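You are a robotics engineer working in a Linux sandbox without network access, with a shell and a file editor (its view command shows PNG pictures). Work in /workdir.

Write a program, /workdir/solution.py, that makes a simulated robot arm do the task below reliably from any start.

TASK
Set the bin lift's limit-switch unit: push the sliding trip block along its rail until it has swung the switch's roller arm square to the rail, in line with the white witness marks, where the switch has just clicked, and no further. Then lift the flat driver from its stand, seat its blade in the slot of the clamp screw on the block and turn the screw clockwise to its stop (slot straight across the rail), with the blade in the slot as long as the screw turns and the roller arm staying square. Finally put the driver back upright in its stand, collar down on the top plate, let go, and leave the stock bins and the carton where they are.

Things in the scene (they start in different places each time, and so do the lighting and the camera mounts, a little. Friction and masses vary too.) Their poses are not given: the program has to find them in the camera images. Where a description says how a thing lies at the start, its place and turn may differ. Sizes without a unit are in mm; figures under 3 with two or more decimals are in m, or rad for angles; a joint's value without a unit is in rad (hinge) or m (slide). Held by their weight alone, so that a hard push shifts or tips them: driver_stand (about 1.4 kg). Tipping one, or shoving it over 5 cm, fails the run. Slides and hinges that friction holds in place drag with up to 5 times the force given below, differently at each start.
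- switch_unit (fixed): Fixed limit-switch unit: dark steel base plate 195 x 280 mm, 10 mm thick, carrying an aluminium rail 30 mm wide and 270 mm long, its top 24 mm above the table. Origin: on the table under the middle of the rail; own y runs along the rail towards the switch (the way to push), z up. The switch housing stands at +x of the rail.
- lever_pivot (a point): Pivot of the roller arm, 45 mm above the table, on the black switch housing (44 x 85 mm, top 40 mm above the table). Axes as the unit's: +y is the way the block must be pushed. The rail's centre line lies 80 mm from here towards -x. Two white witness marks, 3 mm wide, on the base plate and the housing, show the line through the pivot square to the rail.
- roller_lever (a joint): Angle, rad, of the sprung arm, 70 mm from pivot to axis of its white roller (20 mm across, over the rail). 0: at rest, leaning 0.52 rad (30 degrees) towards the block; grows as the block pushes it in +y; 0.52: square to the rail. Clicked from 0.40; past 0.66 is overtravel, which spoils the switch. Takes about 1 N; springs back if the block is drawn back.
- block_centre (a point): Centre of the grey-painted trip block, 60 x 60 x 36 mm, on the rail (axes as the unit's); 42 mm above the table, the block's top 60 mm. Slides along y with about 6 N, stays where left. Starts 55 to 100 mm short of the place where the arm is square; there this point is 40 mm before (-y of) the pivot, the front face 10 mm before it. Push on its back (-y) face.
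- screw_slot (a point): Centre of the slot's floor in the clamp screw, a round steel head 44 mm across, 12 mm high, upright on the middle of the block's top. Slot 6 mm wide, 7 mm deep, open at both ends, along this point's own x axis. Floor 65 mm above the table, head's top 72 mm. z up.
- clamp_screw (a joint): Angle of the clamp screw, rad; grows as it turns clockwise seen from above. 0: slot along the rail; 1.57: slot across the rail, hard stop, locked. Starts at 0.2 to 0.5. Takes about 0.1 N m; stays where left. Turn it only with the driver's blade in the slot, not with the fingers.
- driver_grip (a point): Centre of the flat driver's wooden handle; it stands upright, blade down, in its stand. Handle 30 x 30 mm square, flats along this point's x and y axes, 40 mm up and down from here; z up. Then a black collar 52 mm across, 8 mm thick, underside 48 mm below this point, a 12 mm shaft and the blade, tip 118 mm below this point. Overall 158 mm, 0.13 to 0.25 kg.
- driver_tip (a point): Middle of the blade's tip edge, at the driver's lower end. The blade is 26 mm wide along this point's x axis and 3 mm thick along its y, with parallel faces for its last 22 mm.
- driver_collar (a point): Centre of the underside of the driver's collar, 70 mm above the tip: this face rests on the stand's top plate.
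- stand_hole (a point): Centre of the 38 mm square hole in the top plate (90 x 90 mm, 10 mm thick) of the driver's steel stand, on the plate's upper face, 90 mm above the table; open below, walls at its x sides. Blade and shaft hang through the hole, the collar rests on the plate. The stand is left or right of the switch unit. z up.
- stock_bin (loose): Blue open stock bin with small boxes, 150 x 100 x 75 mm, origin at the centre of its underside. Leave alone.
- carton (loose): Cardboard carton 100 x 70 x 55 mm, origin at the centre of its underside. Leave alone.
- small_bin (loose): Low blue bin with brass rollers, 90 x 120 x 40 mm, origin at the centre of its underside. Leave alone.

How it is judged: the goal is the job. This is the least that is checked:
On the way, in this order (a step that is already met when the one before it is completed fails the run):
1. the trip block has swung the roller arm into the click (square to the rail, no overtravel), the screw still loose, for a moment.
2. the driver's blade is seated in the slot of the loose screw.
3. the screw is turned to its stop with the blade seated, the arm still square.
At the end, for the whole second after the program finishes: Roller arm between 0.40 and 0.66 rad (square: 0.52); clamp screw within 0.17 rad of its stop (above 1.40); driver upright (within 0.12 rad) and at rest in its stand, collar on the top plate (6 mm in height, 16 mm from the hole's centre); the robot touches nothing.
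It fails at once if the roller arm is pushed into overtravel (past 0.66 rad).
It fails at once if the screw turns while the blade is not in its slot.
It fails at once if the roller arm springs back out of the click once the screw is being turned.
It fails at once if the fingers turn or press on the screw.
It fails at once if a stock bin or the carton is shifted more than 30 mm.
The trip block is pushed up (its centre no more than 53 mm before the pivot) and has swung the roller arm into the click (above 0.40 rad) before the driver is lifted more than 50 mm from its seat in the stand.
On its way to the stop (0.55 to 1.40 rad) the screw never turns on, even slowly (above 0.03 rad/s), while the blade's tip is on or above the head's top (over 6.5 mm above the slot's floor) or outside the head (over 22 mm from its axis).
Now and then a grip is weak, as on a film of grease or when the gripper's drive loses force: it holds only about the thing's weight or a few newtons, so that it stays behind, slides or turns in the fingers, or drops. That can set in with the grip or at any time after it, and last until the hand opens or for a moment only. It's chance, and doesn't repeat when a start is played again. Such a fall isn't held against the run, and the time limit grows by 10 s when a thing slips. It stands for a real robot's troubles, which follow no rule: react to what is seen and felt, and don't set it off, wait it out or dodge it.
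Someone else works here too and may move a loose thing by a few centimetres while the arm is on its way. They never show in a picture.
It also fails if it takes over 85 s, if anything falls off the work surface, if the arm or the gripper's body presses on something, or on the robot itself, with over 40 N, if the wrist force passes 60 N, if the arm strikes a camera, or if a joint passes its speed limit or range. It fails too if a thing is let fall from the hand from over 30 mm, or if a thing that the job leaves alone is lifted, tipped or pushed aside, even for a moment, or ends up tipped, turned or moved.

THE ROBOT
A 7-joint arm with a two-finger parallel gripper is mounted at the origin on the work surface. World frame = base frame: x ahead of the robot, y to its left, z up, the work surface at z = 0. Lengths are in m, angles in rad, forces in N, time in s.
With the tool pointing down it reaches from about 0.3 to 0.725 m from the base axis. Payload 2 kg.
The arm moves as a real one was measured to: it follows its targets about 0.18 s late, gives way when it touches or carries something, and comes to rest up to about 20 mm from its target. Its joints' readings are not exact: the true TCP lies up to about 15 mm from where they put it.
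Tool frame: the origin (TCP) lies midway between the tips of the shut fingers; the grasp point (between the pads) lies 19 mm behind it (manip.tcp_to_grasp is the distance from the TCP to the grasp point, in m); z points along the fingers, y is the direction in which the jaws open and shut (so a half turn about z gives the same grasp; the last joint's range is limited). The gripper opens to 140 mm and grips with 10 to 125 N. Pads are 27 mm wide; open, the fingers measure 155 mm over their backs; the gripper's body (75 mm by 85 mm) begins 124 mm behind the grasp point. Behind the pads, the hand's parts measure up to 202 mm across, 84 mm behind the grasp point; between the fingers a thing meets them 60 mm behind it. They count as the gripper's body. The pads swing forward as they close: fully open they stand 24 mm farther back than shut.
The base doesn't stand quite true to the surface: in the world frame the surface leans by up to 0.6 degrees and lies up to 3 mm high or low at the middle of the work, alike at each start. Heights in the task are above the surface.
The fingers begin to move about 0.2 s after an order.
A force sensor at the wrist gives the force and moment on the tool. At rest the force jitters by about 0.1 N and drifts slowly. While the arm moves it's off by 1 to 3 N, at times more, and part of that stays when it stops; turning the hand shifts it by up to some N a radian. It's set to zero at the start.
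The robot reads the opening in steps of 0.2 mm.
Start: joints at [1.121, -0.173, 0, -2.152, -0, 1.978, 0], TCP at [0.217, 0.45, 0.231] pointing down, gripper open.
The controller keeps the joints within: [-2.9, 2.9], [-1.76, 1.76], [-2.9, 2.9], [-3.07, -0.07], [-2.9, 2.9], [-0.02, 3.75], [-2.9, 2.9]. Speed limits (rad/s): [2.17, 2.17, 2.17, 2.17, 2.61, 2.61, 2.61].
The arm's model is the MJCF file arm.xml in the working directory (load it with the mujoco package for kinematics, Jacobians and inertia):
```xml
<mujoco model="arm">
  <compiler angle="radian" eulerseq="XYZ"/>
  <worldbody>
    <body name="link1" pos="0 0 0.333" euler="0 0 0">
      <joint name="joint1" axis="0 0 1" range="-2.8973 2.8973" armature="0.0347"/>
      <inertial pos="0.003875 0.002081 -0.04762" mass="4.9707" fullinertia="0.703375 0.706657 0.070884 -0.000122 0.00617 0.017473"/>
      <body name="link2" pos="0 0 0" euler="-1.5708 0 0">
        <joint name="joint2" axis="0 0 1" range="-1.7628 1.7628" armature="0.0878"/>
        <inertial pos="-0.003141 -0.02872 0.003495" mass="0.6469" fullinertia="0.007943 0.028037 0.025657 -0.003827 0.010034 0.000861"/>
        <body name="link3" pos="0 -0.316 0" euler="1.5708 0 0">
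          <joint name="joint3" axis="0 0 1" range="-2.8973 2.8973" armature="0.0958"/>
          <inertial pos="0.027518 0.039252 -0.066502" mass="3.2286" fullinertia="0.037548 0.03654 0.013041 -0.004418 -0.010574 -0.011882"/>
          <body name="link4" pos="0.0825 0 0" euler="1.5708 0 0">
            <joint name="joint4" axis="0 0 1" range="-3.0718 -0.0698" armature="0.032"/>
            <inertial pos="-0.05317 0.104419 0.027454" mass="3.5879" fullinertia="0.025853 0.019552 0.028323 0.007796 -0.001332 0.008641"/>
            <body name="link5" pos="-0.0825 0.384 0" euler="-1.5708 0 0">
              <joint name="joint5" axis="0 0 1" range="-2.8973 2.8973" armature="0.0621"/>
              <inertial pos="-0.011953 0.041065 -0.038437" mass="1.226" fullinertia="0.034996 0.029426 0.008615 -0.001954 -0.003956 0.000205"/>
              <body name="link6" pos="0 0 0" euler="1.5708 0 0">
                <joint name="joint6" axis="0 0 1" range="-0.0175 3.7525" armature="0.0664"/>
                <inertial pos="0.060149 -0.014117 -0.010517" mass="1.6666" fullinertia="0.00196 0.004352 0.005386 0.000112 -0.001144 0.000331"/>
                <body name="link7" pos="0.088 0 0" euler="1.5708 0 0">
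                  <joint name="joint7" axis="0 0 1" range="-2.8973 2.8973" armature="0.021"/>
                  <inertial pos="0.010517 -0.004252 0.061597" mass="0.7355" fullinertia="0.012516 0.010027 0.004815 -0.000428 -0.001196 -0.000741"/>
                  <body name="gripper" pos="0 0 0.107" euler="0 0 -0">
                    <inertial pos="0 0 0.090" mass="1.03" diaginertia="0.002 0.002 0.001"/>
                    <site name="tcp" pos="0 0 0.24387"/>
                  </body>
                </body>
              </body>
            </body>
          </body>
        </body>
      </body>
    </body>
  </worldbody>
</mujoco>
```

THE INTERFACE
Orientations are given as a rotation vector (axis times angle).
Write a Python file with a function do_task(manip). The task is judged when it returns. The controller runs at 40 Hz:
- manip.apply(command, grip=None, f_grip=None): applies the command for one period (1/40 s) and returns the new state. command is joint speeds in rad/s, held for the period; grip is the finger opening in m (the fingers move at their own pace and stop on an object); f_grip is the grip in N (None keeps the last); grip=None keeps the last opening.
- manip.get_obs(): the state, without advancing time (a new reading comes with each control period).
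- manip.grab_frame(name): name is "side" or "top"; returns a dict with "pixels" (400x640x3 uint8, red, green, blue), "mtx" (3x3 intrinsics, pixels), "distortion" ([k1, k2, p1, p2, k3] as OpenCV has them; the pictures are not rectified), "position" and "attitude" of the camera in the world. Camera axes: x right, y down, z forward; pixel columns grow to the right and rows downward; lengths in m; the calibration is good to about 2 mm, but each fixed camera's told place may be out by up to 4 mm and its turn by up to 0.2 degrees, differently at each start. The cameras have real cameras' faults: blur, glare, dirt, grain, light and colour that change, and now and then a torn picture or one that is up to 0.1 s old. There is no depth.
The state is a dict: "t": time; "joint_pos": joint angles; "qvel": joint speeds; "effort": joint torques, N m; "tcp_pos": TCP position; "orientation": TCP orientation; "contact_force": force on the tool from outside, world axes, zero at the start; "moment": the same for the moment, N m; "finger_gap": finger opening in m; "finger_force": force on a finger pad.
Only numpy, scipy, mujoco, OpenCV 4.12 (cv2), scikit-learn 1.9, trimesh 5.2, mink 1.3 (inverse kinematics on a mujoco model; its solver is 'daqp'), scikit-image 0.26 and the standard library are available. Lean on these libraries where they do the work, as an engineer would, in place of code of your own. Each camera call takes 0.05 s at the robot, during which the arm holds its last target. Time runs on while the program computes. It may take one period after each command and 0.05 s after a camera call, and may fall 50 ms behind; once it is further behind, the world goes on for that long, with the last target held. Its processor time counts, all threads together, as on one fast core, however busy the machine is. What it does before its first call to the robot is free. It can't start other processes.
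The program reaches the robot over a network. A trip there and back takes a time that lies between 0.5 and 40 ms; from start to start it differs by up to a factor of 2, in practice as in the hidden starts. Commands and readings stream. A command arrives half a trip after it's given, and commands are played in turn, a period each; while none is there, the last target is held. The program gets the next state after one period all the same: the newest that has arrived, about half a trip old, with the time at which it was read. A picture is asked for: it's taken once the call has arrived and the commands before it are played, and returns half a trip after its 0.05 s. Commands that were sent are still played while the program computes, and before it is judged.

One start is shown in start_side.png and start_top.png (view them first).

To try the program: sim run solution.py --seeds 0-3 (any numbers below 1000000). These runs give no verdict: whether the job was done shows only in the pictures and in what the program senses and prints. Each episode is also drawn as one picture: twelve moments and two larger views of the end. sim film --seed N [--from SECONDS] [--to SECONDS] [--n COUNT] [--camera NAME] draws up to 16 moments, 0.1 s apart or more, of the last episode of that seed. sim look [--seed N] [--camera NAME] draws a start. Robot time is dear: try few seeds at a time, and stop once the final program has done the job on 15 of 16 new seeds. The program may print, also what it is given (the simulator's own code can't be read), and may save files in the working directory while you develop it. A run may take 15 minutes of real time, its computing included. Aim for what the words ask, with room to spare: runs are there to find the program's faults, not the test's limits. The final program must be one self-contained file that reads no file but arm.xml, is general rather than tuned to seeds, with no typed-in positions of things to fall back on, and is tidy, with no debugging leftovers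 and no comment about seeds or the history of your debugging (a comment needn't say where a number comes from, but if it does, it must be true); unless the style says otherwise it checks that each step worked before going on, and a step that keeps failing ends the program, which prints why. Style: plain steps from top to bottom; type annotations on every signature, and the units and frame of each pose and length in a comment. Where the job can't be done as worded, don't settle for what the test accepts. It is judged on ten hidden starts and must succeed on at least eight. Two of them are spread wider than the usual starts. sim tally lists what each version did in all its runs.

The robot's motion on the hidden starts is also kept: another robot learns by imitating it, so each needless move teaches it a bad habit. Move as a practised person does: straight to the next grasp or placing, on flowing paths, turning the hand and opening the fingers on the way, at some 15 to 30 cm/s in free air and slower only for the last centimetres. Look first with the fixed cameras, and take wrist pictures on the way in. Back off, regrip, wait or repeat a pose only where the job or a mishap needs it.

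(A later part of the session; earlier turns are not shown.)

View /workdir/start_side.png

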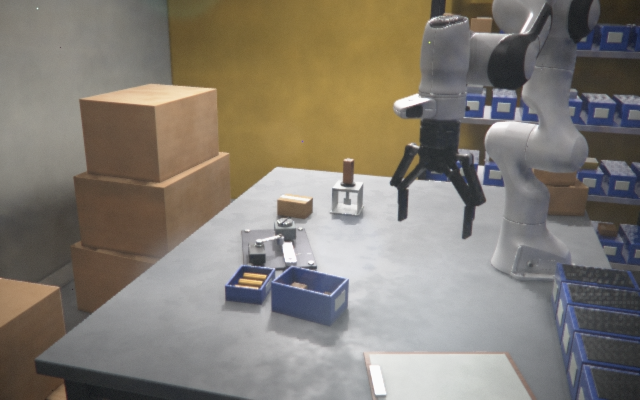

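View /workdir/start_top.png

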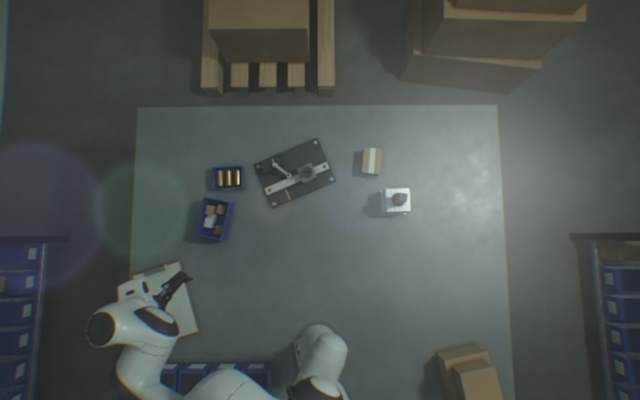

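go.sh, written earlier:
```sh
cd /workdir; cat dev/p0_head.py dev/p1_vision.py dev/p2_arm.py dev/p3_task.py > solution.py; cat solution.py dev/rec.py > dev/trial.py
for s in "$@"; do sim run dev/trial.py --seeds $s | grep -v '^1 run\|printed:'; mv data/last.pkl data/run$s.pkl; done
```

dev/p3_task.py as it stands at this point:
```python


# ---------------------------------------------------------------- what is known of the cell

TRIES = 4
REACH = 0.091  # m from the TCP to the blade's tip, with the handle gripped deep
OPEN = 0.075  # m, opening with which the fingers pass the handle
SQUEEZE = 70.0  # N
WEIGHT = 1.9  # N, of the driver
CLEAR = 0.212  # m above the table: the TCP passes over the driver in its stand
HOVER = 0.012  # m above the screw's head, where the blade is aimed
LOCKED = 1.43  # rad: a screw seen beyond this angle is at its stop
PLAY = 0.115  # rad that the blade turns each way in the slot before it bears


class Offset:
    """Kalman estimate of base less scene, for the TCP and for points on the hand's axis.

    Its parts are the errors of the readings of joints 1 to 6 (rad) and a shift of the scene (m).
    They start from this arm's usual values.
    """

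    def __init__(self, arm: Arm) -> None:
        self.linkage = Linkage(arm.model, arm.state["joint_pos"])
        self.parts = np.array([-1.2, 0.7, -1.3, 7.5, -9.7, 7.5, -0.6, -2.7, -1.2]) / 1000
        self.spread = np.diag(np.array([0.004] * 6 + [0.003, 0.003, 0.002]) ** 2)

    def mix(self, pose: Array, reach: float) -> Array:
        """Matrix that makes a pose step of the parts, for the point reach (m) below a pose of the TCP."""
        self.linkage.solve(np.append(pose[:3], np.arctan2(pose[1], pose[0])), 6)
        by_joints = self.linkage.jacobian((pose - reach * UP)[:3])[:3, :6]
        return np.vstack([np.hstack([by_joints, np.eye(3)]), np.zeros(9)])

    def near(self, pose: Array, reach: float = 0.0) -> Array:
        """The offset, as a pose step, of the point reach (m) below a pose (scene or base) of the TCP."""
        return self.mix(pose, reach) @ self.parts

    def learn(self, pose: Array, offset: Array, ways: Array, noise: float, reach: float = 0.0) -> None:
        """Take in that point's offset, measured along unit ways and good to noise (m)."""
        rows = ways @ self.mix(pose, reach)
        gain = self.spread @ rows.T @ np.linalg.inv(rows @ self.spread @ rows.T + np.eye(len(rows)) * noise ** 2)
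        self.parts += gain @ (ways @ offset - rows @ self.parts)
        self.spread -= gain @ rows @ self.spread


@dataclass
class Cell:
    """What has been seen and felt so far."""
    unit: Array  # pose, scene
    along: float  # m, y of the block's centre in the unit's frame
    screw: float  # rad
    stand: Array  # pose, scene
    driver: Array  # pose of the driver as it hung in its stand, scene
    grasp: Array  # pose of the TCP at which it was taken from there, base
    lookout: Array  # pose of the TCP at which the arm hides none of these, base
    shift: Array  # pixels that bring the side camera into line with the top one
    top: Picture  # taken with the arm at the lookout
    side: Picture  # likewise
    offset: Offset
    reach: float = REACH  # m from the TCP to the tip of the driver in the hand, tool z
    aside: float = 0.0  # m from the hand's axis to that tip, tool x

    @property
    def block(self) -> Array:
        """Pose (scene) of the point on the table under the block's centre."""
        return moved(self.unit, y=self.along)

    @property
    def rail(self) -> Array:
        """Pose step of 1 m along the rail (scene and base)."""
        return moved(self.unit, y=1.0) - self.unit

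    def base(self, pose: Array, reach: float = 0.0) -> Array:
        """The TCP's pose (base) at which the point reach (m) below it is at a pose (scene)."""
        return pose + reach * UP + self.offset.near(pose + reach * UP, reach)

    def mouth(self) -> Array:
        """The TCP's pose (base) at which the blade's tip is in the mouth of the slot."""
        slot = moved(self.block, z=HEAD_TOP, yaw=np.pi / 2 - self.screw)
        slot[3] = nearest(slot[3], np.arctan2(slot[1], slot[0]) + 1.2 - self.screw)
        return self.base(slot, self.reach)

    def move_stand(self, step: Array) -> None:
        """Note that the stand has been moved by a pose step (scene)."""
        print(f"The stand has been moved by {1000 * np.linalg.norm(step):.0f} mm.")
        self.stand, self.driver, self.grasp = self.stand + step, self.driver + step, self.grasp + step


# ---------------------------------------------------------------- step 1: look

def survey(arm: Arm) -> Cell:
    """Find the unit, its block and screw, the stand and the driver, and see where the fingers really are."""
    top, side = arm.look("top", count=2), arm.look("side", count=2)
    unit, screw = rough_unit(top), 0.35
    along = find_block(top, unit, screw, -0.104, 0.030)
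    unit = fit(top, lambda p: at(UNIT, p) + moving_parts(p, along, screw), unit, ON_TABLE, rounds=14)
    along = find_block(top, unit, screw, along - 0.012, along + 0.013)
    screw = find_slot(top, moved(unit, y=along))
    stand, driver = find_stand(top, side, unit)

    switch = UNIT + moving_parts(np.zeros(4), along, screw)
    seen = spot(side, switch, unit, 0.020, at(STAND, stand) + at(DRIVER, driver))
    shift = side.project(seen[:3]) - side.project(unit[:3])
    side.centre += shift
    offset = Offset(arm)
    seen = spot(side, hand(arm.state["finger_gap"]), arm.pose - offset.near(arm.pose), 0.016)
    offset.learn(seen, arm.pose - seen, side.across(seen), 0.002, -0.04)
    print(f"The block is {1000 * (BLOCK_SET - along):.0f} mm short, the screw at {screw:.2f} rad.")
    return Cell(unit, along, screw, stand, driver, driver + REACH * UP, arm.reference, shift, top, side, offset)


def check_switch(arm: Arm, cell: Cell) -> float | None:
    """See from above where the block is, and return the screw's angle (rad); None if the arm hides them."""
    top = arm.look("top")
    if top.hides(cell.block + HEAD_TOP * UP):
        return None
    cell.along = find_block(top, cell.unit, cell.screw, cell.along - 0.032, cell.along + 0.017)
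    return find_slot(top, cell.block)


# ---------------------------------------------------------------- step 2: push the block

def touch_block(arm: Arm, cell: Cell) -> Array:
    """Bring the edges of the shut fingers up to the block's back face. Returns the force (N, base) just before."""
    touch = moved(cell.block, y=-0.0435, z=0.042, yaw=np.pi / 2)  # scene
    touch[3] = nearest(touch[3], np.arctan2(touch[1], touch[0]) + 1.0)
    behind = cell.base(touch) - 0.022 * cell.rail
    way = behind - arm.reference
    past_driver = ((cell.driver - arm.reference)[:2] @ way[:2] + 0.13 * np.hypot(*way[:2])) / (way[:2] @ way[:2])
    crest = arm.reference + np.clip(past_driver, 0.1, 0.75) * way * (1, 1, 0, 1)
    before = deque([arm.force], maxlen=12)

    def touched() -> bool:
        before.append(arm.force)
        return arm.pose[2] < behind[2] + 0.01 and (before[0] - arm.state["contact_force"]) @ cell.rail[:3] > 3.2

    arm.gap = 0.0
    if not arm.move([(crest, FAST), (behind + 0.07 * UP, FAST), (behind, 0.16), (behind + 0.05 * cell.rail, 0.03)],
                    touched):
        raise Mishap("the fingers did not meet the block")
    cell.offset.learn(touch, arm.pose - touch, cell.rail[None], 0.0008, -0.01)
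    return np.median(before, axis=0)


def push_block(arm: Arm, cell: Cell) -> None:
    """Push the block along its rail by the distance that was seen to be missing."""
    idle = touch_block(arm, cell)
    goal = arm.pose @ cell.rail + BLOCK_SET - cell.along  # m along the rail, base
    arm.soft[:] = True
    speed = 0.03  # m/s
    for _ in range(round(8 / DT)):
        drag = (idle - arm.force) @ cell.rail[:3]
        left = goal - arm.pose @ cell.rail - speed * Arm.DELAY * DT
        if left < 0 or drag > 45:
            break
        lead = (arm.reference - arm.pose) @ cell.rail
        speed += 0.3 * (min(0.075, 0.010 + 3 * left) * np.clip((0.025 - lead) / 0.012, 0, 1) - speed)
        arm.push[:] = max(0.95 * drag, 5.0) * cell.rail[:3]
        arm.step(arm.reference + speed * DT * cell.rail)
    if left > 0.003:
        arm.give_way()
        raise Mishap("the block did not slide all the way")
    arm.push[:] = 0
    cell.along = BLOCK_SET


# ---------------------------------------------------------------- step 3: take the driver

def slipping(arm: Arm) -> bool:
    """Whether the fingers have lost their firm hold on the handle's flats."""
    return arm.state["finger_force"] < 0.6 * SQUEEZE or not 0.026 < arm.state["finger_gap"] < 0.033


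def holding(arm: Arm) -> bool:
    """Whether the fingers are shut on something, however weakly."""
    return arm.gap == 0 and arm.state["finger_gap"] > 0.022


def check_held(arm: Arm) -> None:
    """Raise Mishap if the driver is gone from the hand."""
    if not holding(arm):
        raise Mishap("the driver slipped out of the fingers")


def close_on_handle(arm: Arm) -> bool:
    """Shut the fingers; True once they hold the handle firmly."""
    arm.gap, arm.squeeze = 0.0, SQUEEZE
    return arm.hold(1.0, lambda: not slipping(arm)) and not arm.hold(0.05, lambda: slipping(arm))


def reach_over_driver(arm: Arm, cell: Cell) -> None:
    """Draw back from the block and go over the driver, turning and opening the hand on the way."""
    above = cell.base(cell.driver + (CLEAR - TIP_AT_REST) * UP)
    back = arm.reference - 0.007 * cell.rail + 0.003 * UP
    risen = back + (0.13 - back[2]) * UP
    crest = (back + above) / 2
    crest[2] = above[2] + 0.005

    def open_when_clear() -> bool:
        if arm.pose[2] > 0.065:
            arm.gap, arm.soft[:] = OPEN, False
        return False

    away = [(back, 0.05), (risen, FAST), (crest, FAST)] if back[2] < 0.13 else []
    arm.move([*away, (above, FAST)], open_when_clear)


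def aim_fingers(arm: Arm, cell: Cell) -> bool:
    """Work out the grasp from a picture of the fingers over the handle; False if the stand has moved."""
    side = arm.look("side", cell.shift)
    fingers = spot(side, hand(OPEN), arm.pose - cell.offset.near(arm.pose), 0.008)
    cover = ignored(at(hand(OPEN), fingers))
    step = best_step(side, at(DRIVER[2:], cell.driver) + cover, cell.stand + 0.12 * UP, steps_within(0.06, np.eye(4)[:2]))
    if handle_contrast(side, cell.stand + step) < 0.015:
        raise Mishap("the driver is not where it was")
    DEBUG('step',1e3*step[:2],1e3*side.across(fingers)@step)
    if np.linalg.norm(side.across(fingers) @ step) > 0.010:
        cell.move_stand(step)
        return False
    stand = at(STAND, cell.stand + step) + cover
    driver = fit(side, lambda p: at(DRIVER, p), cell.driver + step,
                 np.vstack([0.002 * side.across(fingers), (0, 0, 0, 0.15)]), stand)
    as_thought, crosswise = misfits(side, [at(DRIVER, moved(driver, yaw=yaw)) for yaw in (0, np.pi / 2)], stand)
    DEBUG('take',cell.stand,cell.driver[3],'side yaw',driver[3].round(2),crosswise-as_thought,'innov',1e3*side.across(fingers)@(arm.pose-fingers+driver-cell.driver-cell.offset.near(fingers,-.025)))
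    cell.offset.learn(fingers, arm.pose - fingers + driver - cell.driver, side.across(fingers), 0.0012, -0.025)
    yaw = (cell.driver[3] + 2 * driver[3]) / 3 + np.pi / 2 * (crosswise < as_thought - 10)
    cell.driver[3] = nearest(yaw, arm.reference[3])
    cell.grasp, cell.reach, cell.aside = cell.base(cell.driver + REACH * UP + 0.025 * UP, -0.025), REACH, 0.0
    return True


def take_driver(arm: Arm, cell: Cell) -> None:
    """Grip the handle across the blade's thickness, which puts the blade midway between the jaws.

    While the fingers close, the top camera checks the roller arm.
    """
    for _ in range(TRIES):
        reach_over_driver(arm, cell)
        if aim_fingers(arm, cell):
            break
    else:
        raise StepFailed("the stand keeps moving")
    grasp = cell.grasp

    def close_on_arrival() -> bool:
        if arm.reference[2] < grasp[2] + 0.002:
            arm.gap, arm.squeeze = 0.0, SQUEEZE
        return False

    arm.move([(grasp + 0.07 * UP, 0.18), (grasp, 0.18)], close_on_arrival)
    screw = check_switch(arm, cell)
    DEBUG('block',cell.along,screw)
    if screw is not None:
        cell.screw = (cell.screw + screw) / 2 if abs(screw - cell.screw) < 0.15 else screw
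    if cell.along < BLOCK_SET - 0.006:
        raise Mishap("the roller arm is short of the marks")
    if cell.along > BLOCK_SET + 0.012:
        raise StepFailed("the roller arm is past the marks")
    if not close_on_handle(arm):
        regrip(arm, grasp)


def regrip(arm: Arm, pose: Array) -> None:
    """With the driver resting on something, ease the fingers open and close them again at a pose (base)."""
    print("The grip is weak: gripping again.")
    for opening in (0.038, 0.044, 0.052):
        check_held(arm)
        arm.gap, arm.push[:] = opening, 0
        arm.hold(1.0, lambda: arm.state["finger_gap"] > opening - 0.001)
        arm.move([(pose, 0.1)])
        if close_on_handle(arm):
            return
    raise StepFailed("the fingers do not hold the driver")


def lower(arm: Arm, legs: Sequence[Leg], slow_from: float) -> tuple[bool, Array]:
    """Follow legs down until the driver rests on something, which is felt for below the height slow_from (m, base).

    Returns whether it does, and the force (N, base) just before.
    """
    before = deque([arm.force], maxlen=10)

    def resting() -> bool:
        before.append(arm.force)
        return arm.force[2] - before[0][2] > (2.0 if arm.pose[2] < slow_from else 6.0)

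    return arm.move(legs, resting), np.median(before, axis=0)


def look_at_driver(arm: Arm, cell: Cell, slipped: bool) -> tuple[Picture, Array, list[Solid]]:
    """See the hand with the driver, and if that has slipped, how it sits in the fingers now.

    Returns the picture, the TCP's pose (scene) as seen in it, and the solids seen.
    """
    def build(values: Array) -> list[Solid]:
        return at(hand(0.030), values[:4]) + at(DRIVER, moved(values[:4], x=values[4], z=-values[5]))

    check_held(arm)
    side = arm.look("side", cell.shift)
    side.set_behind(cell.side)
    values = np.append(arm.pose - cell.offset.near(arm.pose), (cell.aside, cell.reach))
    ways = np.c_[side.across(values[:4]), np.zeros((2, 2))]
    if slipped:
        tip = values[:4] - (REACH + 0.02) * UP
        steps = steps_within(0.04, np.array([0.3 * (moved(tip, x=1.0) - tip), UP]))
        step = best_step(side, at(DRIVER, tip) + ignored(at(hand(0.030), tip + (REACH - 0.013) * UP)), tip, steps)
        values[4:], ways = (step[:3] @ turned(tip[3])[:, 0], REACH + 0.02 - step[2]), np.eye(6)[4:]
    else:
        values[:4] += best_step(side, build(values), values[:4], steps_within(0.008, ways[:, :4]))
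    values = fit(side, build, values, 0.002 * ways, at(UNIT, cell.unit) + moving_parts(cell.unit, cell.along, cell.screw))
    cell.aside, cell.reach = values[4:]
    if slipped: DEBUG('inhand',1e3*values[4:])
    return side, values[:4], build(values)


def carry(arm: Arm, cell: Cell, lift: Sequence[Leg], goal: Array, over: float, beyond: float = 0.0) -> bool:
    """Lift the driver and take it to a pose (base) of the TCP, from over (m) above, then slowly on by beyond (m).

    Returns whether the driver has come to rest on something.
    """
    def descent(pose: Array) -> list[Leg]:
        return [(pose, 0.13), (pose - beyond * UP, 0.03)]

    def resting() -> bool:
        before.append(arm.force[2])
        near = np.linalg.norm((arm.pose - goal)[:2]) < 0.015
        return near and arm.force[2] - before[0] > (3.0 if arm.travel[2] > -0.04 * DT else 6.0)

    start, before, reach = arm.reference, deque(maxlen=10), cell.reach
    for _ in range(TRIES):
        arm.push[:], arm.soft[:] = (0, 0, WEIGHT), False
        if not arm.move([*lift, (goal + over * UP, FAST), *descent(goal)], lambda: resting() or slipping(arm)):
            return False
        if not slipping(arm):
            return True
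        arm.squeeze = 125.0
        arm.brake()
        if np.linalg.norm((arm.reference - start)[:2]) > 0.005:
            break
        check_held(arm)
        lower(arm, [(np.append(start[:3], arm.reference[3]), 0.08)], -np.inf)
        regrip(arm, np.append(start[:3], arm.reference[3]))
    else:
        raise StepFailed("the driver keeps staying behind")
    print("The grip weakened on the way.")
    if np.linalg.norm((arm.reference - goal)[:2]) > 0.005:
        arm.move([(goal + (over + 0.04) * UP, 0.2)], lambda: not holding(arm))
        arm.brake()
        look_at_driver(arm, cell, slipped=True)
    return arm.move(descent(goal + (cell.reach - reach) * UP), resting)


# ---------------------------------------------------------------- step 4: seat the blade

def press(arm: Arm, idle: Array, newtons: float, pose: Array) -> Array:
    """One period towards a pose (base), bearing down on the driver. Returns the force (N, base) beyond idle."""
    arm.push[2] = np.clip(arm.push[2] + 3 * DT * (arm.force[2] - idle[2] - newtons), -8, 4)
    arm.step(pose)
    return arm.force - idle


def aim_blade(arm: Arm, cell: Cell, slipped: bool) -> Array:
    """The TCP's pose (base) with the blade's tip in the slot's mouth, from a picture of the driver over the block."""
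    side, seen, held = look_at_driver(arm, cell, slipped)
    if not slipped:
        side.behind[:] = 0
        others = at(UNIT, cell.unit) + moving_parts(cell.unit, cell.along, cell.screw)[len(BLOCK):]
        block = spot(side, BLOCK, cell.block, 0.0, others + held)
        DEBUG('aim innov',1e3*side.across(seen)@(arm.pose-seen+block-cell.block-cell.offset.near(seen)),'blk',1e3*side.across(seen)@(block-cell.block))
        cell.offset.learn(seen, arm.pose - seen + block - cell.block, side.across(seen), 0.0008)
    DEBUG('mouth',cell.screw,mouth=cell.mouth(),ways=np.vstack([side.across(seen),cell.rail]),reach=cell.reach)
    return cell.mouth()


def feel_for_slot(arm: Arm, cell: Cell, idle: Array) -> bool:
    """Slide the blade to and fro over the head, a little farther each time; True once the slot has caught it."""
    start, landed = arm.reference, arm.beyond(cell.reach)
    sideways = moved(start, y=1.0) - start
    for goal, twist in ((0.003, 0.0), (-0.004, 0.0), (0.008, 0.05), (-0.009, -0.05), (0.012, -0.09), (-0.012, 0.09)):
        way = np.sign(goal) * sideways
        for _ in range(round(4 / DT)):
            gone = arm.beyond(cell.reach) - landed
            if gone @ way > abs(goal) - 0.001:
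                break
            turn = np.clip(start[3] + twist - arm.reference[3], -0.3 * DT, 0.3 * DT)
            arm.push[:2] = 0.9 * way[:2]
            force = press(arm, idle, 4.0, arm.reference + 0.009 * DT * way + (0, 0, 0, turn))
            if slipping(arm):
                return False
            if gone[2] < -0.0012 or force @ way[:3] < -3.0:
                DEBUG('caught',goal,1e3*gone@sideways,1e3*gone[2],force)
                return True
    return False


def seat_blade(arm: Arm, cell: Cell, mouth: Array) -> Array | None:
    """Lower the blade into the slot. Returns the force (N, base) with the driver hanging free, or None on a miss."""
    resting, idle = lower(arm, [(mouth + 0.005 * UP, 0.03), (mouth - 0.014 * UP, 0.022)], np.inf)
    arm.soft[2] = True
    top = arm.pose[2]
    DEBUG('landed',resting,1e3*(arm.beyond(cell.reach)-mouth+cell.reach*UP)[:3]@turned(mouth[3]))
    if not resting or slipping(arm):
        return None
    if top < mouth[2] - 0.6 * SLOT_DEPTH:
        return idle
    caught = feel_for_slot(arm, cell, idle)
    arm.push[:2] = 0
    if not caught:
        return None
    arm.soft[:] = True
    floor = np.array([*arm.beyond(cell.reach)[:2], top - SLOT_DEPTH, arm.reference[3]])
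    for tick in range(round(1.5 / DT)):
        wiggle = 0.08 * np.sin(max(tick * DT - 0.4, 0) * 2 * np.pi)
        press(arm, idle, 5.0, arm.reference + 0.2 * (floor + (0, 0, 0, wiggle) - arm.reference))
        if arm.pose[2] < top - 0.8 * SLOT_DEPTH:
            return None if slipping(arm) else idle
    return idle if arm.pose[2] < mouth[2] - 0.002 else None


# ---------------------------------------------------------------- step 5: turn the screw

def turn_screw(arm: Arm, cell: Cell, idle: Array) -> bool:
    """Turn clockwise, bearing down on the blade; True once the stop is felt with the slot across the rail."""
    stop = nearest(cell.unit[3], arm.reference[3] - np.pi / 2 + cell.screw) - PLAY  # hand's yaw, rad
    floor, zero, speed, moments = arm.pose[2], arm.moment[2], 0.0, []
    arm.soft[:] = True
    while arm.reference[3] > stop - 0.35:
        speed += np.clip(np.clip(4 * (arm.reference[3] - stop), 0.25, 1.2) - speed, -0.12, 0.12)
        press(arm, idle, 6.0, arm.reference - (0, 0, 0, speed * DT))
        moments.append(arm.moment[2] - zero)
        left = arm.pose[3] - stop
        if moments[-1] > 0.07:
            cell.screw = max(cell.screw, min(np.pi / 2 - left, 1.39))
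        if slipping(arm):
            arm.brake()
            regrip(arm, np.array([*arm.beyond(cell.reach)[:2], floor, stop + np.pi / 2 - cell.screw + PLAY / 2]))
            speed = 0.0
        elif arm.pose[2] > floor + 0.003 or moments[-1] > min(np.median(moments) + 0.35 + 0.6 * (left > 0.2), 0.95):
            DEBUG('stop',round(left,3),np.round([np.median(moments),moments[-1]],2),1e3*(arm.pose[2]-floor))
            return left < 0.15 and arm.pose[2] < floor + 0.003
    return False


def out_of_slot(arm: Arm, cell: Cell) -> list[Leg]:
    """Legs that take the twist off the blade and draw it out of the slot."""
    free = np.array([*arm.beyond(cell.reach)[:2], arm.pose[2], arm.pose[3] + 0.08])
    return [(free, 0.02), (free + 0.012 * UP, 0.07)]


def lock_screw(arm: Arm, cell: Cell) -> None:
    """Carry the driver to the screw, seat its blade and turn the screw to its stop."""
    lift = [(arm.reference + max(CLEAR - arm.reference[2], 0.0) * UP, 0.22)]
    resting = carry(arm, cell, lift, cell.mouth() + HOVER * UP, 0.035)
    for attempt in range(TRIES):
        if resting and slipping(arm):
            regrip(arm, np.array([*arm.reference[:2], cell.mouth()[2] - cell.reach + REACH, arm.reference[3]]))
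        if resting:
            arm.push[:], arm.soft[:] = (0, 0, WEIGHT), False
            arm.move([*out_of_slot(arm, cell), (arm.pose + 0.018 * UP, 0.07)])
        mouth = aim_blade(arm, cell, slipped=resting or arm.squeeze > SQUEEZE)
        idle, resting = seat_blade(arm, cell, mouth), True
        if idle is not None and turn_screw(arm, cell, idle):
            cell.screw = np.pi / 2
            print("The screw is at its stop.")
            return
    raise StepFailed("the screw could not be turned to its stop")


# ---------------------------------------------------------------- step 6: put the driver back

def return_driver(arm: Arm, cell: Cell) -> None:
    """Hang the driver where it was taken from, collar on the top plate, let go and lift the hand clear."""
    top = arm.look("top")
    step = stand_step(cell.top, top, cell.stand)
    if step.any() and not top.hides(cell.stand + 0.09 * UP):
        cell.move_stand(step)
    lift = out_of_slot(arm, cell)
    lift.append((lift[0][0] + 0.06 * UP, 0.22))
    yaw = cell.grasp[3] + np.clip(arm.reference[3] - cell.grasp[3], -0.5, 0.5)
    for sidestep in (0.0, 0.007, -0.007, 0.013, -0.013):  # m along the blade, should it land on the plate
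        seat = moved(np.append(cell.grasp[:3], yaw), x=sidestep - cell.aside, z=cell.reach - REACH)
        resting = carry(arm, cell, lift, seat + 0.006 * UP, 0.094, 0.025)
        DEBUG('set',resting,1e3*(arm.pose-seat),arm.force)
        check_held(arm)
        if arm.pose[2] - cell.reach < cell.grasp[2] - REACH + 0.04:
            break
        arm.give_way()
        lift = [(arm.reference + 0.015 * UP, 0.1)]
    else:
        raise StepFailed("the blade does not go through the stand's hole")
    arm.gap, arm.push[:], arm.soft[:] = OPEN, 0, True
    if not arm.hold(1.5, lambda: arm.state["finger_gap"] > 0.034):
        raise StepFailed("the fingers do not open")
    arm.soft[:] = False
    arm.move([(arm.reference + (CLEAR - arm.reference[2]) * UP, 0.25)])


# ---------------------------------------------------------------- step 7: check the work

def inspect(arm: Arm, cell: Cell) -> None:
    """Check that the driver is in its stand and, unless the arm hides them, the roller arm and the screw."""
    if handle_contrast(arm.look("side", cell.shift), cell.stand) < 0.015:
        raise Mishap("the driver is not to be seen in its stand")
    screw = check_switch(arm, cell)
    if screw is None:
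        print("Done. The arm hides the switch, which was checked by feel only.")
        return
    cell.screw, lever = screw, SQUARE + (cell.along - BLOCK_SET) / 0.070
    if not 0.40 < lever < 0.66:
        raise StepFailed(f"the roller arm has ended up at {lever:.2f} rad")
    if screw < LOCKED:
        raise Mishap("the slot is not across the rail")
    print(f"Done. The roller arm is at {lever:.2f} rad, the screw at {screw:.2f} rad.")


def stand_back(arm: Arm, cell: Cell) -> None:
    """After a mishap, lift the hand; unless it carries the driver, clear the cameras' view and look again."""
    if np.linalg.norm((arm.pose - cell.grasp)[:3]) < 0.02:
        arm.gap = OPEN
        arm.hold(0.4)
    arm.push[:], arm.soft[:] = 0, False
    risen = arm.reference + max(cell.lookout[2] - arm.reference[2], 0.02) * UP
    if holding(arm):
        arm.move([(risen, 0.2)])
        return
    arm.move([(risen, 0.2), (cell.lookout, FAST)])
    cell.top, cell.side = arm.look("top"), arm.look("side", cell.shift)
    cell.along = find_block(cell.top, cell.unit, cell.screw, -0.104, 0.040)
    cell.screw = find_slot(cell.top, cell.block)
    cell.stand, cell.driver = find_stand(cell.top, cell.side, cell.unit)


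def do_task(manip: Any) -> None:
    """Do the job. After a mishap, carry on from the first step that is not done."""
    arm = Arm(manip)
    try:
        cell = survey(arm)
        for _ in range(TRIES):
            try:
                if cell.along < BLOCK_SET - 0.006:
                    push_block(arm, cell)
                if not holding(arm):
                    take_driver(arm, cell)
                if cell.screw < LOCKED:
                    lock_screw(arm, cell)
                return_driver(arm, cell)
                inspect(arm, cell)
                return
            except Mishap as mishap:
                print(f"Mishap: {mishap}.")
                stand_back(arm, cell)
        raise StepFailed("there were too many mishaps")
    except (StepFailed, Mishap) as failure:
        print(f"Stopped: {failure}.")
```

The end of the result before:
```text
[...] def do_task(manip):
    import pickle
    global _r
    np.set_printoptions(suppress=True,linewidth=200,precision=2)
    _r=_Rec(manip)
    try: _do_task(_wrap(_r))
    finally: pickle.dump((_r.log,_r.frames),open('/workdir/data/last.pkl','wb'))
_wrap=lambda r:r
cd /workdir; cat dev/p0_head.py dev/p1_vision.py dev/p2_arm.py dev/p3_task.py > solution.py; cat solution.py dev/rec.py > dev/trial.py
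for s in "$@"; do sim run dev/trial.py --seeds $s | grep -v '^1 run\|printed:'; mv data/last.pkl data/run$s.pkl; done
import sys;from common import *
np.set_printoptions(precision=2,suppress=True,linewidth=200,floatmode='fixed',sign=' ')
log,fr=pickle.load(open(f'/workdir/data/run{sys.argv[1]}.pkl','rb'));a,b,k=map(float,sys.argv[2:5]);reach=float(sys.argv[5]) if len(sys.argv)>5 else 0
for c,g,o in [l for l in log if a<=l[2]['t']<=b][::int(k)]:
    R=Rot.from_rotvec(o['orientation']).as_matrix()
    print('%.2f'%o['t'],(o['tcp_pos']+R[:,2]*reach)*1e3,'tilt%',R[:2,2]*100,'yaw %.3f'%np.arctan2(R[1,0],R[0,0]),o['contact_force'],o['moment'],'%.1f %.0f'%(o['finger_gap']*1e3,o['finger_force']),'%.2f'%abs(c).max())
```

```bash
cd /workdir && sed -n 275,330p dev/p3_task.py; sim tally | tail -30
```

```text

def lower(arm: Arm, legs: Sequence[Leg], slow_from: float) -> tuple[bool, Array]:
    """Follow legs down until the driver rests on something, which is felt for below the height slow_from (m, base).

    Returns whether it does, and the force (N, base) just before.
    """
    before = deque([arm.force], maxlen=10)

    def resting() -> bool:
        before.append(arm.force)
        return arm.force[2] - before[0][2] > (2.0 if arm.pose[2] < slow_from else 6.0)

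    return arm.move(legs, resting), np.median(before, axis=0)


def look_at_driver(arm: Arm, cell: Cell, slipped: bool) -> tuple[Picture, Array, list[Solid]]:
    """See the hand with the driver, and if that has slipped, how it sits in the fingers now.

    Returns the picture, the TCP's pose (scene) as seen in it, and the solids seen.
    """
    def build(values: Array) -> list[Solid]:
        return at(hand(0.030), values[:4]) + at(DRIVER, moved(values[:4], x=values[4], z=-values[5]))

    check_held(arm)
    side = arm.look("side", cell.shift)
    side.set_behind(cell.side)
    values = np.append(arm.pose - cell.offset.near(arm.pose), (cell.aside, cell.reach))
    ways = np.c_[side.across(values[:4]), np.zeros((2, 2))]
    if slipped:
        tip = values[:4] - (REACH + 0.02) * UP
        steps = steps_within(0.04, np.array([0.3 * (moved(tip, x=1.0) - tip), UP]))
        step = best_step(side, at(DRIVER, tip) + ignored(at(hand(0.030), tip + (REACH - 0.013) * UP)), tip, steps)
        values[4:], ways = (step[:3] @ turned(tip[3])[:, 0], REACH + 0.02 - step[2]), np.eye(6)[4:]
    else:
        values[:4] += best_step(side, build(values), values[:4], steps_within(0.008, ways[:, :4]))
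    values = fit(side, build, values, 0.002 * ways, at(UNIT, cell.unit) + moving_parts(cell.unit, cell.along, cell.screw))
    cell.aside, cell.reach = values[4:]
    if slipped: DEBUG('inhand',1e3*values[4:])
    return side, values[:4], build(values)


def carry(arm: Arm, cell: Cell, lift: Sequence[Leg], goal: Array, over: float, beyond: float = 0.0) -> bool:
    """Lift the driver and take it to a pose (base) of the TCP, from over (m) above, then slowly on by beyond (m).

    Returns whether the driver has come to rest on something.
    """
    def descent(pose: Array) -> list[Leg]:
        return [(pose, 0.13), (pose - beyond * UP, 0.03)]

    def resting() -> bool:
        before.append(arm.force[2])
        near = np.linalg.norm((arm.pose - goal)[:2]) < 0.015
        return near and arm.force[2] - before[0] > (3.0 if arm.travel[2] > -0.04 * DT else 6.0)

    start, before, reach = arm.reference, deque(maxlen=10), cell.reach
    for _ in range(TRIES):
version 1, dev/grab.py: 2 runs, on seeds 0-1; peak wrist force 0 N, highest fall 0 mm, largest shift of a thing to be left alone 0 mm
version 2, dev/grab.py: 14 runs, on seeds 2-15; peak wrist force 0 N, highest fall 0 mm, largest shift of a thing to be left alone 0 mm
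version 3, dev/ident.py: 3 runs, on seeds 3,5,9; peak wrist force 2 N, highest fall 0 mm, largest shift of a thing to be left alone 0 mm
version 4, dev/ident2.py: 1 runs, on seeds 5; peak wrist force 5 N, highest fall 0 mm, largest shift of a thing to be left alone 0 mm
version 5, dev/trial.py: 2 runs, on seeds 1,9; peak wrist force 60 N, highest fall 0 mm, largest shift of a thing to be left alone 0 mm
version 6, dev/trial.py: 10 runs, on seeds 0-1,4,7,9-12,14-15; peak wrist force 46 N, highest fall 0 mm, largest shift of a thing to be left alone 0 mm
version 7, dev/trial.py: 3 runs, on seeds 1,15,20; peak wrist force 15 N, highest fall 0 mm, largest shift of a thing to be left alone 0 mm
version 8, dev/trial.py: 6 runs, on seeds 1,12,21-24; peak wrist force 8 N, highest fall 0 mm, largest shift of a thing to be left alone 0 mm
The program as it stands hasn't run.
```

```bash
cd /workdir && cat dev/replay.py; cat dev/an9.py; ls data data/v*
```

```text
"""Re-run the vision of the current program on recorded frames."""
from common import *
import time,sys,os;os.chdir('/workdir')
exec(''.join(open(f'/workdir/dev/{n}.py').read() for n in('p0_head','p1_vision','p2_arm','p3_task')))
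np.set_printoptions(precision=2,suppress=True,linewidth=190)
mm=lambda x: np.round(np.asarray(x)*1e3,1)
def DEBUG(*a,**k): pass
def show(p,solids,c,half=30,k=6):
    uv=p.project(c);g=np.stack(np.meshgrid(*[np.arange(-half*k,half*k)/k]*2),-1)+uv
    a=norm(samp(p.pixels,g)[...,::-1].clip(0)**.7).copy()
    if solids:
      pa=Patch(p,solids);l=samp(pa.draw(solids),(g-pa.low+.5)*4-.5,cv2.INTER_NEAREST)
      e=(l!=np.roll(l,1,0))|(l!=np.roll(l,1,1));a[e]=a[e]*.5+np.array([0,127,0])
    return a
class Play:
    def __init__(s,seed): s.log,s.fr=pickle.load(open(f'data/run{seed}.pkl','rb'));s.i=0;s.k=0
    def get_obs(s): return s.log[s.k][2]
    def grab_frame(s,n):
        m,k,f=s.fr[s.i];assert m==n;s.i+=1;s.k=k+1;return f
def seek(p,arm,i): p.i=i;arm.state=p.log[p.fr[i][1]+1][2];arm.linkage.configuration.update(arm.state['joint_pos']);arm.reference=arm.pose
from replay import *
import glob,io,contextlib
no=np.zeros((0,4))
def edges(top,unit,al):
    y=np.arange(-.045,.0451,.0005);P=np.array([[(x,al+t,.058) for x in(-.026,-.023,-.020,.020,.023,.026)] for t in y])
    g=np.gradient(top.colours(placed(unit,P),cv2.INTER_LANCZOS4).mean((1,2)));sc=g[:61]-g[120:];return al+(sc.argmax()-30)*.0005
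seen=set()
for fn in sorted(glob.glob('data/v[123]/run*.pkl'))[::-1]:
    if fn[7:] in seen: continue
    seen.add(fn[7:]);v1='v1' in fn;log,fr=pickle.load(open(fn,'rb'));S=[(k,f) for n,k,f in fr if n=='side'];T=[(k,f) for n,k,f in fr if n=='top']
    p=Play(1);p.log,p.fr=log,fr;arm=Arm(p)
    with contextlib.redirect_stdout(io.StringIO()): cell=survey(arm)
    k,f=S[2+v1];side=Picture([f],cell.shift,no);A=side.across(cell.driver+.12*UP);out=[fn[5:],cell.stand[1].round(2)]
    for d in([0,0],[.025,0],[0,.035],[-.02,-.03]):
        d=np.r_[d,0,0];out+=[mm(handle_step(side,cell.driver-d)-d)[:2]]
    st=handle_step(side,cell.driver);out+=['uv',mm(A@st)]
    for s0 in (0*st,st@A.T@A):
        dr=fit(side,lambda p:at(DRIVER,p),cell.driver+s0,np.vstack([.002*A,(0,0,0,.15)]),at(STAND,cell.stand+s0));out+=[mm(A@(dr-cell.driver)),dr[3].round(2)]
    print(*out,cell.driver[3].round(2))
data:
cal.pkl
ident3.pkl
ident5.pkl
ident9.pkl
identB.pkl
run1.pkl
run12.pkl
run21.pkl
run22.pkl
run23.pkl
run24.pkl
start0.pkl
start1.pkl
start10.pkl
start11.pkl
start12.pkl
start13.pkl
start14.pkl
start15.pkl
start2.pkl
start3.pkl
start4.pkl
start5.pkl
start6.pkl
start7.pkl
start8.pkl
start9.pkl
unit.npy
v1
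v2
v3

data/v1:
run0.pkl
run1.pkl
run10.pkl
run11.pkl
run12.pkl
run14.pkl
run15.pkl
run4.pkl
run7.pkl
run9.pkl

data/v2:
run1.pkl
run15.pkl
run20.pkl

data/v3:
run1.pkl
run12.pkl
run21.pkl
run22.pkl
run23.pkl
run24.pkl
```

```bash
cd /workdir && cat > dev/an10.py <<'E'
from replay import *
import glob,io,contextlib
seen=set()
for fn in sorted(glob.glob('data/v[123]/run*.pkl'))[::-1]:
    if fn[7:] in seen: continue
    seen.add(fn[7:]);log,fr=pickle.load(open(fn,'rb'))
    p=Play(1);p.log,p.fr=log,fr;arm=Arm(p)
    with contextlib.redirect_stdout(io.StringIO()): cell=survey(arm)
    print(fn[5:],cell.unit,cell.stand,cell.driver[3].round(2),np.arctan2(cell.stand[1],cell.stand[0]).round(2))
E
cd dev && python an10.py
```

```text
v3/run24.pkl [ 0.47  0.06  0.   -0.14] [ 0.49  0.32  0.   -0.24] -0.59 0.58
v3/run23.pkl [ 0.55 -0.05  0.   -0.66] [ 0.58  0.38  0.   -0.17] -0.03 0.58
v3/run22.pkl [0.61 0.03 0.   0.13] [ 0.43 -0.43  0.    0.22] -0.05 -0.78
v3/run21.pkl [ 0.57 -0.01  0.   -0.57] [ 0.39 -0.27  0.   -0.17] -0.47 -0.6
v3/run12.pkl [ 0.62 -0.06  0.   -0.29] [ 0.52  0.43  0.   -0.24] -0.03 0.69
v3/run1.pkl [0.55 0.14 0.   0.11] [ 0.37  0.37  0.   -0.03] -0.35 0.78
v2/run20.pkl [0.56 0.03 0.   0.32] [ 0.42 -0.43  0.    0.28] 0.49 -0.79
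v2/run15.pkl [ 0.49 -0.04  0.   -0.82] [ 0.4 -0.4  0.  -0.1] -0.05 -0.78
v1/run9.pkl [ 0.59  0.06  0.   -0.03] [ 0.47 -0.26  0.    0.26] 0.07 -0.5
v1/run7.pkl [ 0.59 -0.04  0.   -0.41] [0.41 0.23 0.   0.18] 0.69 0.51
v1/run4.pkl [ 0.51  0.1   0.   -0.11] [ 0.52  0.46  0.   -0.2 ] 0.25 0.72
v1/run14.pkl [ 0.66 -0.05  0.    0.4 ] [ 0.53 -0.23  0.    0.12] -0.12 -0.41
v1/run11.pkl [ 0.48 -0.08  0.   -0.35] [ 0.38 -0.44  0.   -0.27] -0.21 -0.85
v1/run10.pkl [ 0.51 -0.09  0.   -0.7 ] [0.4  0.46 0.   0.3 ] 0.04 0.85
v1/run0.pkl [0.54 0.07 0.   0.17] [0.52 0.37 0.   0.2 ] 0.48 0.62
```

```bash
cd /workdir && cp dev/p3_task.py dev/p3_task.bak && python - <<'E'
s=open('dev/p3_task.py').read()
def rep(a,b):
    global s
    assert s.count(a)==1,a
    s=s.replace(a,b)
a=s.index('    cover = ignored(at(hand(OPEN), fingers))');b=s.index('    cell.grasp, cell.reach, cell.aside = cell.base(')
s=s[:a]+'''    step, ways = handle_step(side, cell.driver), side.across(fingers)
    if not shows_handle(side, cell.stand + step):
        raise Mishap("the driver is not where it was")
    DEBUG('step',1e3*step[:2],1e3*ways@step)
    if np.linalg.norm(ways @ step) > 0.010:
        cell.move_stand(step)
        return False
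    driver = fit(side, lambda p: at(DRIVER, p), cell.driver, np.vstack([0.002 * ways, (0, 0, 0, 0.15)]),
                 at(STAND, cell.stand) + ignored(at(hand(OPEN), fingers)))
    DEBUG('take',cell.stand,cell.driver[3],'side yaw',driver[3].round(2),'innov',1e3*ways@(arm.pose-fingers+driver-cell.driver-cell.offset.near(fingers,-.025)))
    cell.offset.learn(fingers, arm.pose - fingers + driver - cell.driver, ways, 0.0012, -0.025)
    cell.driver[3] = nearest((cell.driver[3] + 2 * driver[3]) / 3, arm.reference[3])
'''+s[b:]
rep('''def seat_blade(arm: Arm, cell: Cell, mouth: Array) -> Array | None:
    """Lower the blade into the slot. Returns the force (N, base) with the driver hanging free, or None on a miss."""
''','''def seat_blade(arm: Arm, cell: Cell, slipped: bool) -> Array | None:
    """Lower the blade into the slot. Returns the force (N, base) with the driver hanging free, or None on a miss.

    The depth reached shows whether it went in, unless the driver may have slipped in the fingers.
    """
    mouth = aim_blade(arm, cell, slipped)
''')
rep("    if top < mouth[2] - 0.6 * SLOT_DEPTH:\n","    if not slipped and top < mouth[2] - SLOT_DEPTH / 2:\n")
a=s.index('    for tick in range(round(1.5 / DT)):');b=s.index('# ---------------------------------------------------------------- step 5')
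s=s[:a]+'''    most = np.array([0.03, 0.03, 0.03, 0.6]) * DT  # m, rad in a period
    for time in np.arange(0, 1.5, DT):
        wiggle = 0.08 * np.sin(max(time - 0.5, 0) * 2 * np.pi)
        press(arm, idle, 5.0, arm.reference + np.clip(0.2 * (floor + (0, 0, 0, wiggle) - arm.reference), -most, most))
        if arm.pose[2] < top - 0.8 * SLOT_DEPTH or slipping(arm):
            break
    return None if slipping(arm) else idle


'''+s[b:]
rep('''    floor, zero, speed, moments = arm.pose[2], arm.moment[2], 0.0, []
''','''    floor, start, zero, speed, moments = arm.pose[2], arm.pose[3], arm.moment[2], 0.0, []
''')
rep('''            regrip(arm, np.array([*arm.beyond(cell.reach)[:2], floor, stop + np.pi / 2 - cell.screw + PLAY / 2]))
            speed = 0.0
''','''            twist = max(arm.state["finger_gap"] - 0.030, 0.0) / 0.027  # rad, of the handle between the pads
            regrip(arm, np.array([*arm.beyond(cell.reach)[:2], floor, arm.pose[3] + twist + PLAY / 2]))
            speed = 0.0
        elif arm.pose[3] < start - 0.5 and max(moments) < 0.04:
            return False
''')
rep('''            regrip(arm, np.array([*arm.reference[:2], cell.mouth()[2] - cell.reach + REACH, arm.reference[3]]))''',
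'''            regrip(arm, np.array([*arm.pose[:2], cell.mouth()[2] - cell.reach + REACH, arm.reference[3]]))''')
rep('''        mouth = aim_blade(arm, cell, slipped=resting or arm.squeeze > SQUEEZE)
        idle, resting = seat_blade(arm, cell, mouth), True
''','''        idle, resting = seat_blade(arm, cell, slipped=resting or arm.squeeze > SQUEEZE), True
''')
rep("    for attempt in range(TRIES):\n","    for _ in range(TRIES):\n")
rep('''                if not holding(arm):
                    take_driver(arm, cell)
                if cell.screw < LOCKED:
                    lock_screw(arm, cell)
                return_driver(arm, cell)
''','''                if cell.screw < LOCKED and not holding(arm):
                    take_driver(arm, cell)
                if cell.screw < LOCKED:
                    lock_screw(arm, cell)
                if holding(arm):
                    return_driver(arm, cell)
''')
open('dev/p3_task.py','w').write(s)
E
bash dev/go.sh 12 30 31
```

```text
seed 12: stopped at 20.92 s: the program stopped with an error, or used up its computing time (20.92 s, 0.56 s of it while the program computed)
  peaks (forces smoothed over 0.04 s; joint_speed as a share of its limit): {'wrist_N': 8.47, 'joint_speed': 0.5}
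    Traceback (most recent call last):
      File "/workdir/dev/trial.py", line 1231, in do_task
        try: _do_task(_wrap(_r))
             ~~~~~~~~^^^^^^^^^^^
      File "/workdir/dev/trial.py", line 1199, in do_task
        inspect(arm, cell)
        ~~~~~~~^^^^^^^^^^^
      File "/workdir/dev/trial.py", line 1153, in inspect
        if handle_contrast(arm.look("side", cell.shift), cell.stand) < 0.015:
           ^^^^^^^^^^^^^^^
    NameError: name 'handle_contrast' is not defined
    The block is 56 mm short, the screw at 0.42 rad.
    8.72 step [-2.  8.] [-0.56  2.96]
    8.72 take [ 0.52  0.43  0.   -0.24] -0.0328 side yaw -0.13 innov [-0.22  0.67]
    9.90 block 0.0172 0.41
    13.24 aim innov [-0.29 -1.58] blk [-1.27  1.02]
    13.24 mouth 0.415
    14.12 landed True [-0.27  0.47 -4.16]
    16.00 stop -0.051 [0.28 0.71] -0.1237
       TRUE-aim u,v,rail [-0.82 -2.15  1.74] slot frame [1.53 0.83 2.71]
    The screw is at its stop.
    19.68 set True [ 1.69  0.38  1.28 -9.45] [-0.39  0.01  0.87]
seed 12 drawn, picture: /workdir/pics/film_42_12.png
seed 30: stopped at 20.22 s: the program stopped with an error, or used up its computing time (20.22 s, 0.41 s of it while the program computed)
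  peaks (forces smoothed over 0.04 s; joint_speed as a share of its limit): {'wrist_N': 8.31, 'joint_speed': 0.48}
    Traceback (most recent call last):
      File "/workdir/dev/trial.py", line 1231, in do_task
        try: _do_task(_wrap(_r))
             ~~~~~~~~^^^^^^^^^^^
      File "/workdir/dev/trial.py", line 1199, in do_task
        inspect(arm, cell)
        ~~~~~~~^^^^^^^^^^^
      File "/workdir/dev/trial.py", line 1153, in inspect
        if handle_contrast(arm.look("side", cell.shift), cell.stand) < 0.015:
           ^^^^^^^^^^^^^^^
    NameError: name 'handle_contrast' is not defined
    The block is 92 mm short, the screw at 0.47 rad.
    8.99 step [ 0. -6.] [ 0.74 -1.3 ]
    8.99 take [ 0.42 -0.37  0.   -0.23] -0.1786 side yaw -0.08 innov [-2.09 -0.17]
    10.09 block 0.0179 0.48
    12.90 aim innov [-1.85  0.14] blk [-0.61 -0.47]
    12.90 mouth 0.475
    14.12 landed True [ -0.73   0.07 -10.53]
    16.02 stop -0.071 [0.3  0.65] -0.0415
       TRUE-aim u,v,rail [-0.34  4.03  2.12] slot frame [ 2.17  0.42 -3.57]
    The screw is at its stop.
    18.98 set True [ 1.29 -0.82  0.44 -8.97] [-0.48  1.03  2.68]
seed 30 drawn, picture: /workdir/pics/film_43_30.png
seed 31: stopped at 22.60 s: the program stopped with an error, or used up its computing time (22.6 s, 0.52 s of it while the program computed)
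  peaks (forces smoothed over 0.04 s; joint_speed as a share of its limit): {'wrist_N': 8.35, 'joint_speed': 0.66}
    Traceback (most recent call last):
      File "/workdir/dev/trial.py", line 1231, in do_task
        try: _do_task(_wrap(_r))
             ~~~~~~~~^^^^^^^^^^^
      File "/workdir/dev/trial.py", line 1199, in do_task
        inspect(arm, cell)
        ~~~~~~~^^^^^^^^^^^
      File "/workdir/dev/trial.py", line 1153, in inspect
        if handle_contrast(arm.look("side", cell.shift), cell.stand) < 0.015:
           ^^^^^^^^^^^^^^^
    NameError: name 'handle_contrast' is not defined
    The block is 54 mm short, the screw at 0.42 rad.
    8.38 step [-2.  2.] [1.33 0.84]
    8.38 take [ 0.54  0.3   0.   -0.21] -0.4778 side yaw -0.18 innov [ 2.83 -0.24]
    9.54 block 0.0197 0.38
    The grip is weak: gripping again.
    14.35 aim innov [3.23 1.04] blk [1.94 0.66]
    14.35 mouth 0.4
    15.08 landed True [-0.18  1.    1.56]
    16.31 caught -0.004 -1.481 -1.532 [0.6  0.2  0.77]
    18.41 stop -0.073 [0.28 0.67] -1.6245
       TRUE-aim u,v,rail [-2.09 -1.08  0.76] slot frame [ 1.51 -1.6   1.36]
    The screw is at its stop.
    21.37 set True [  1.34  -0.55  -0.55 -10.26] [-0.63 -0.16  4.97]
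seed 31 drawn, picture: /workdir/pics/film_44_31.png
```

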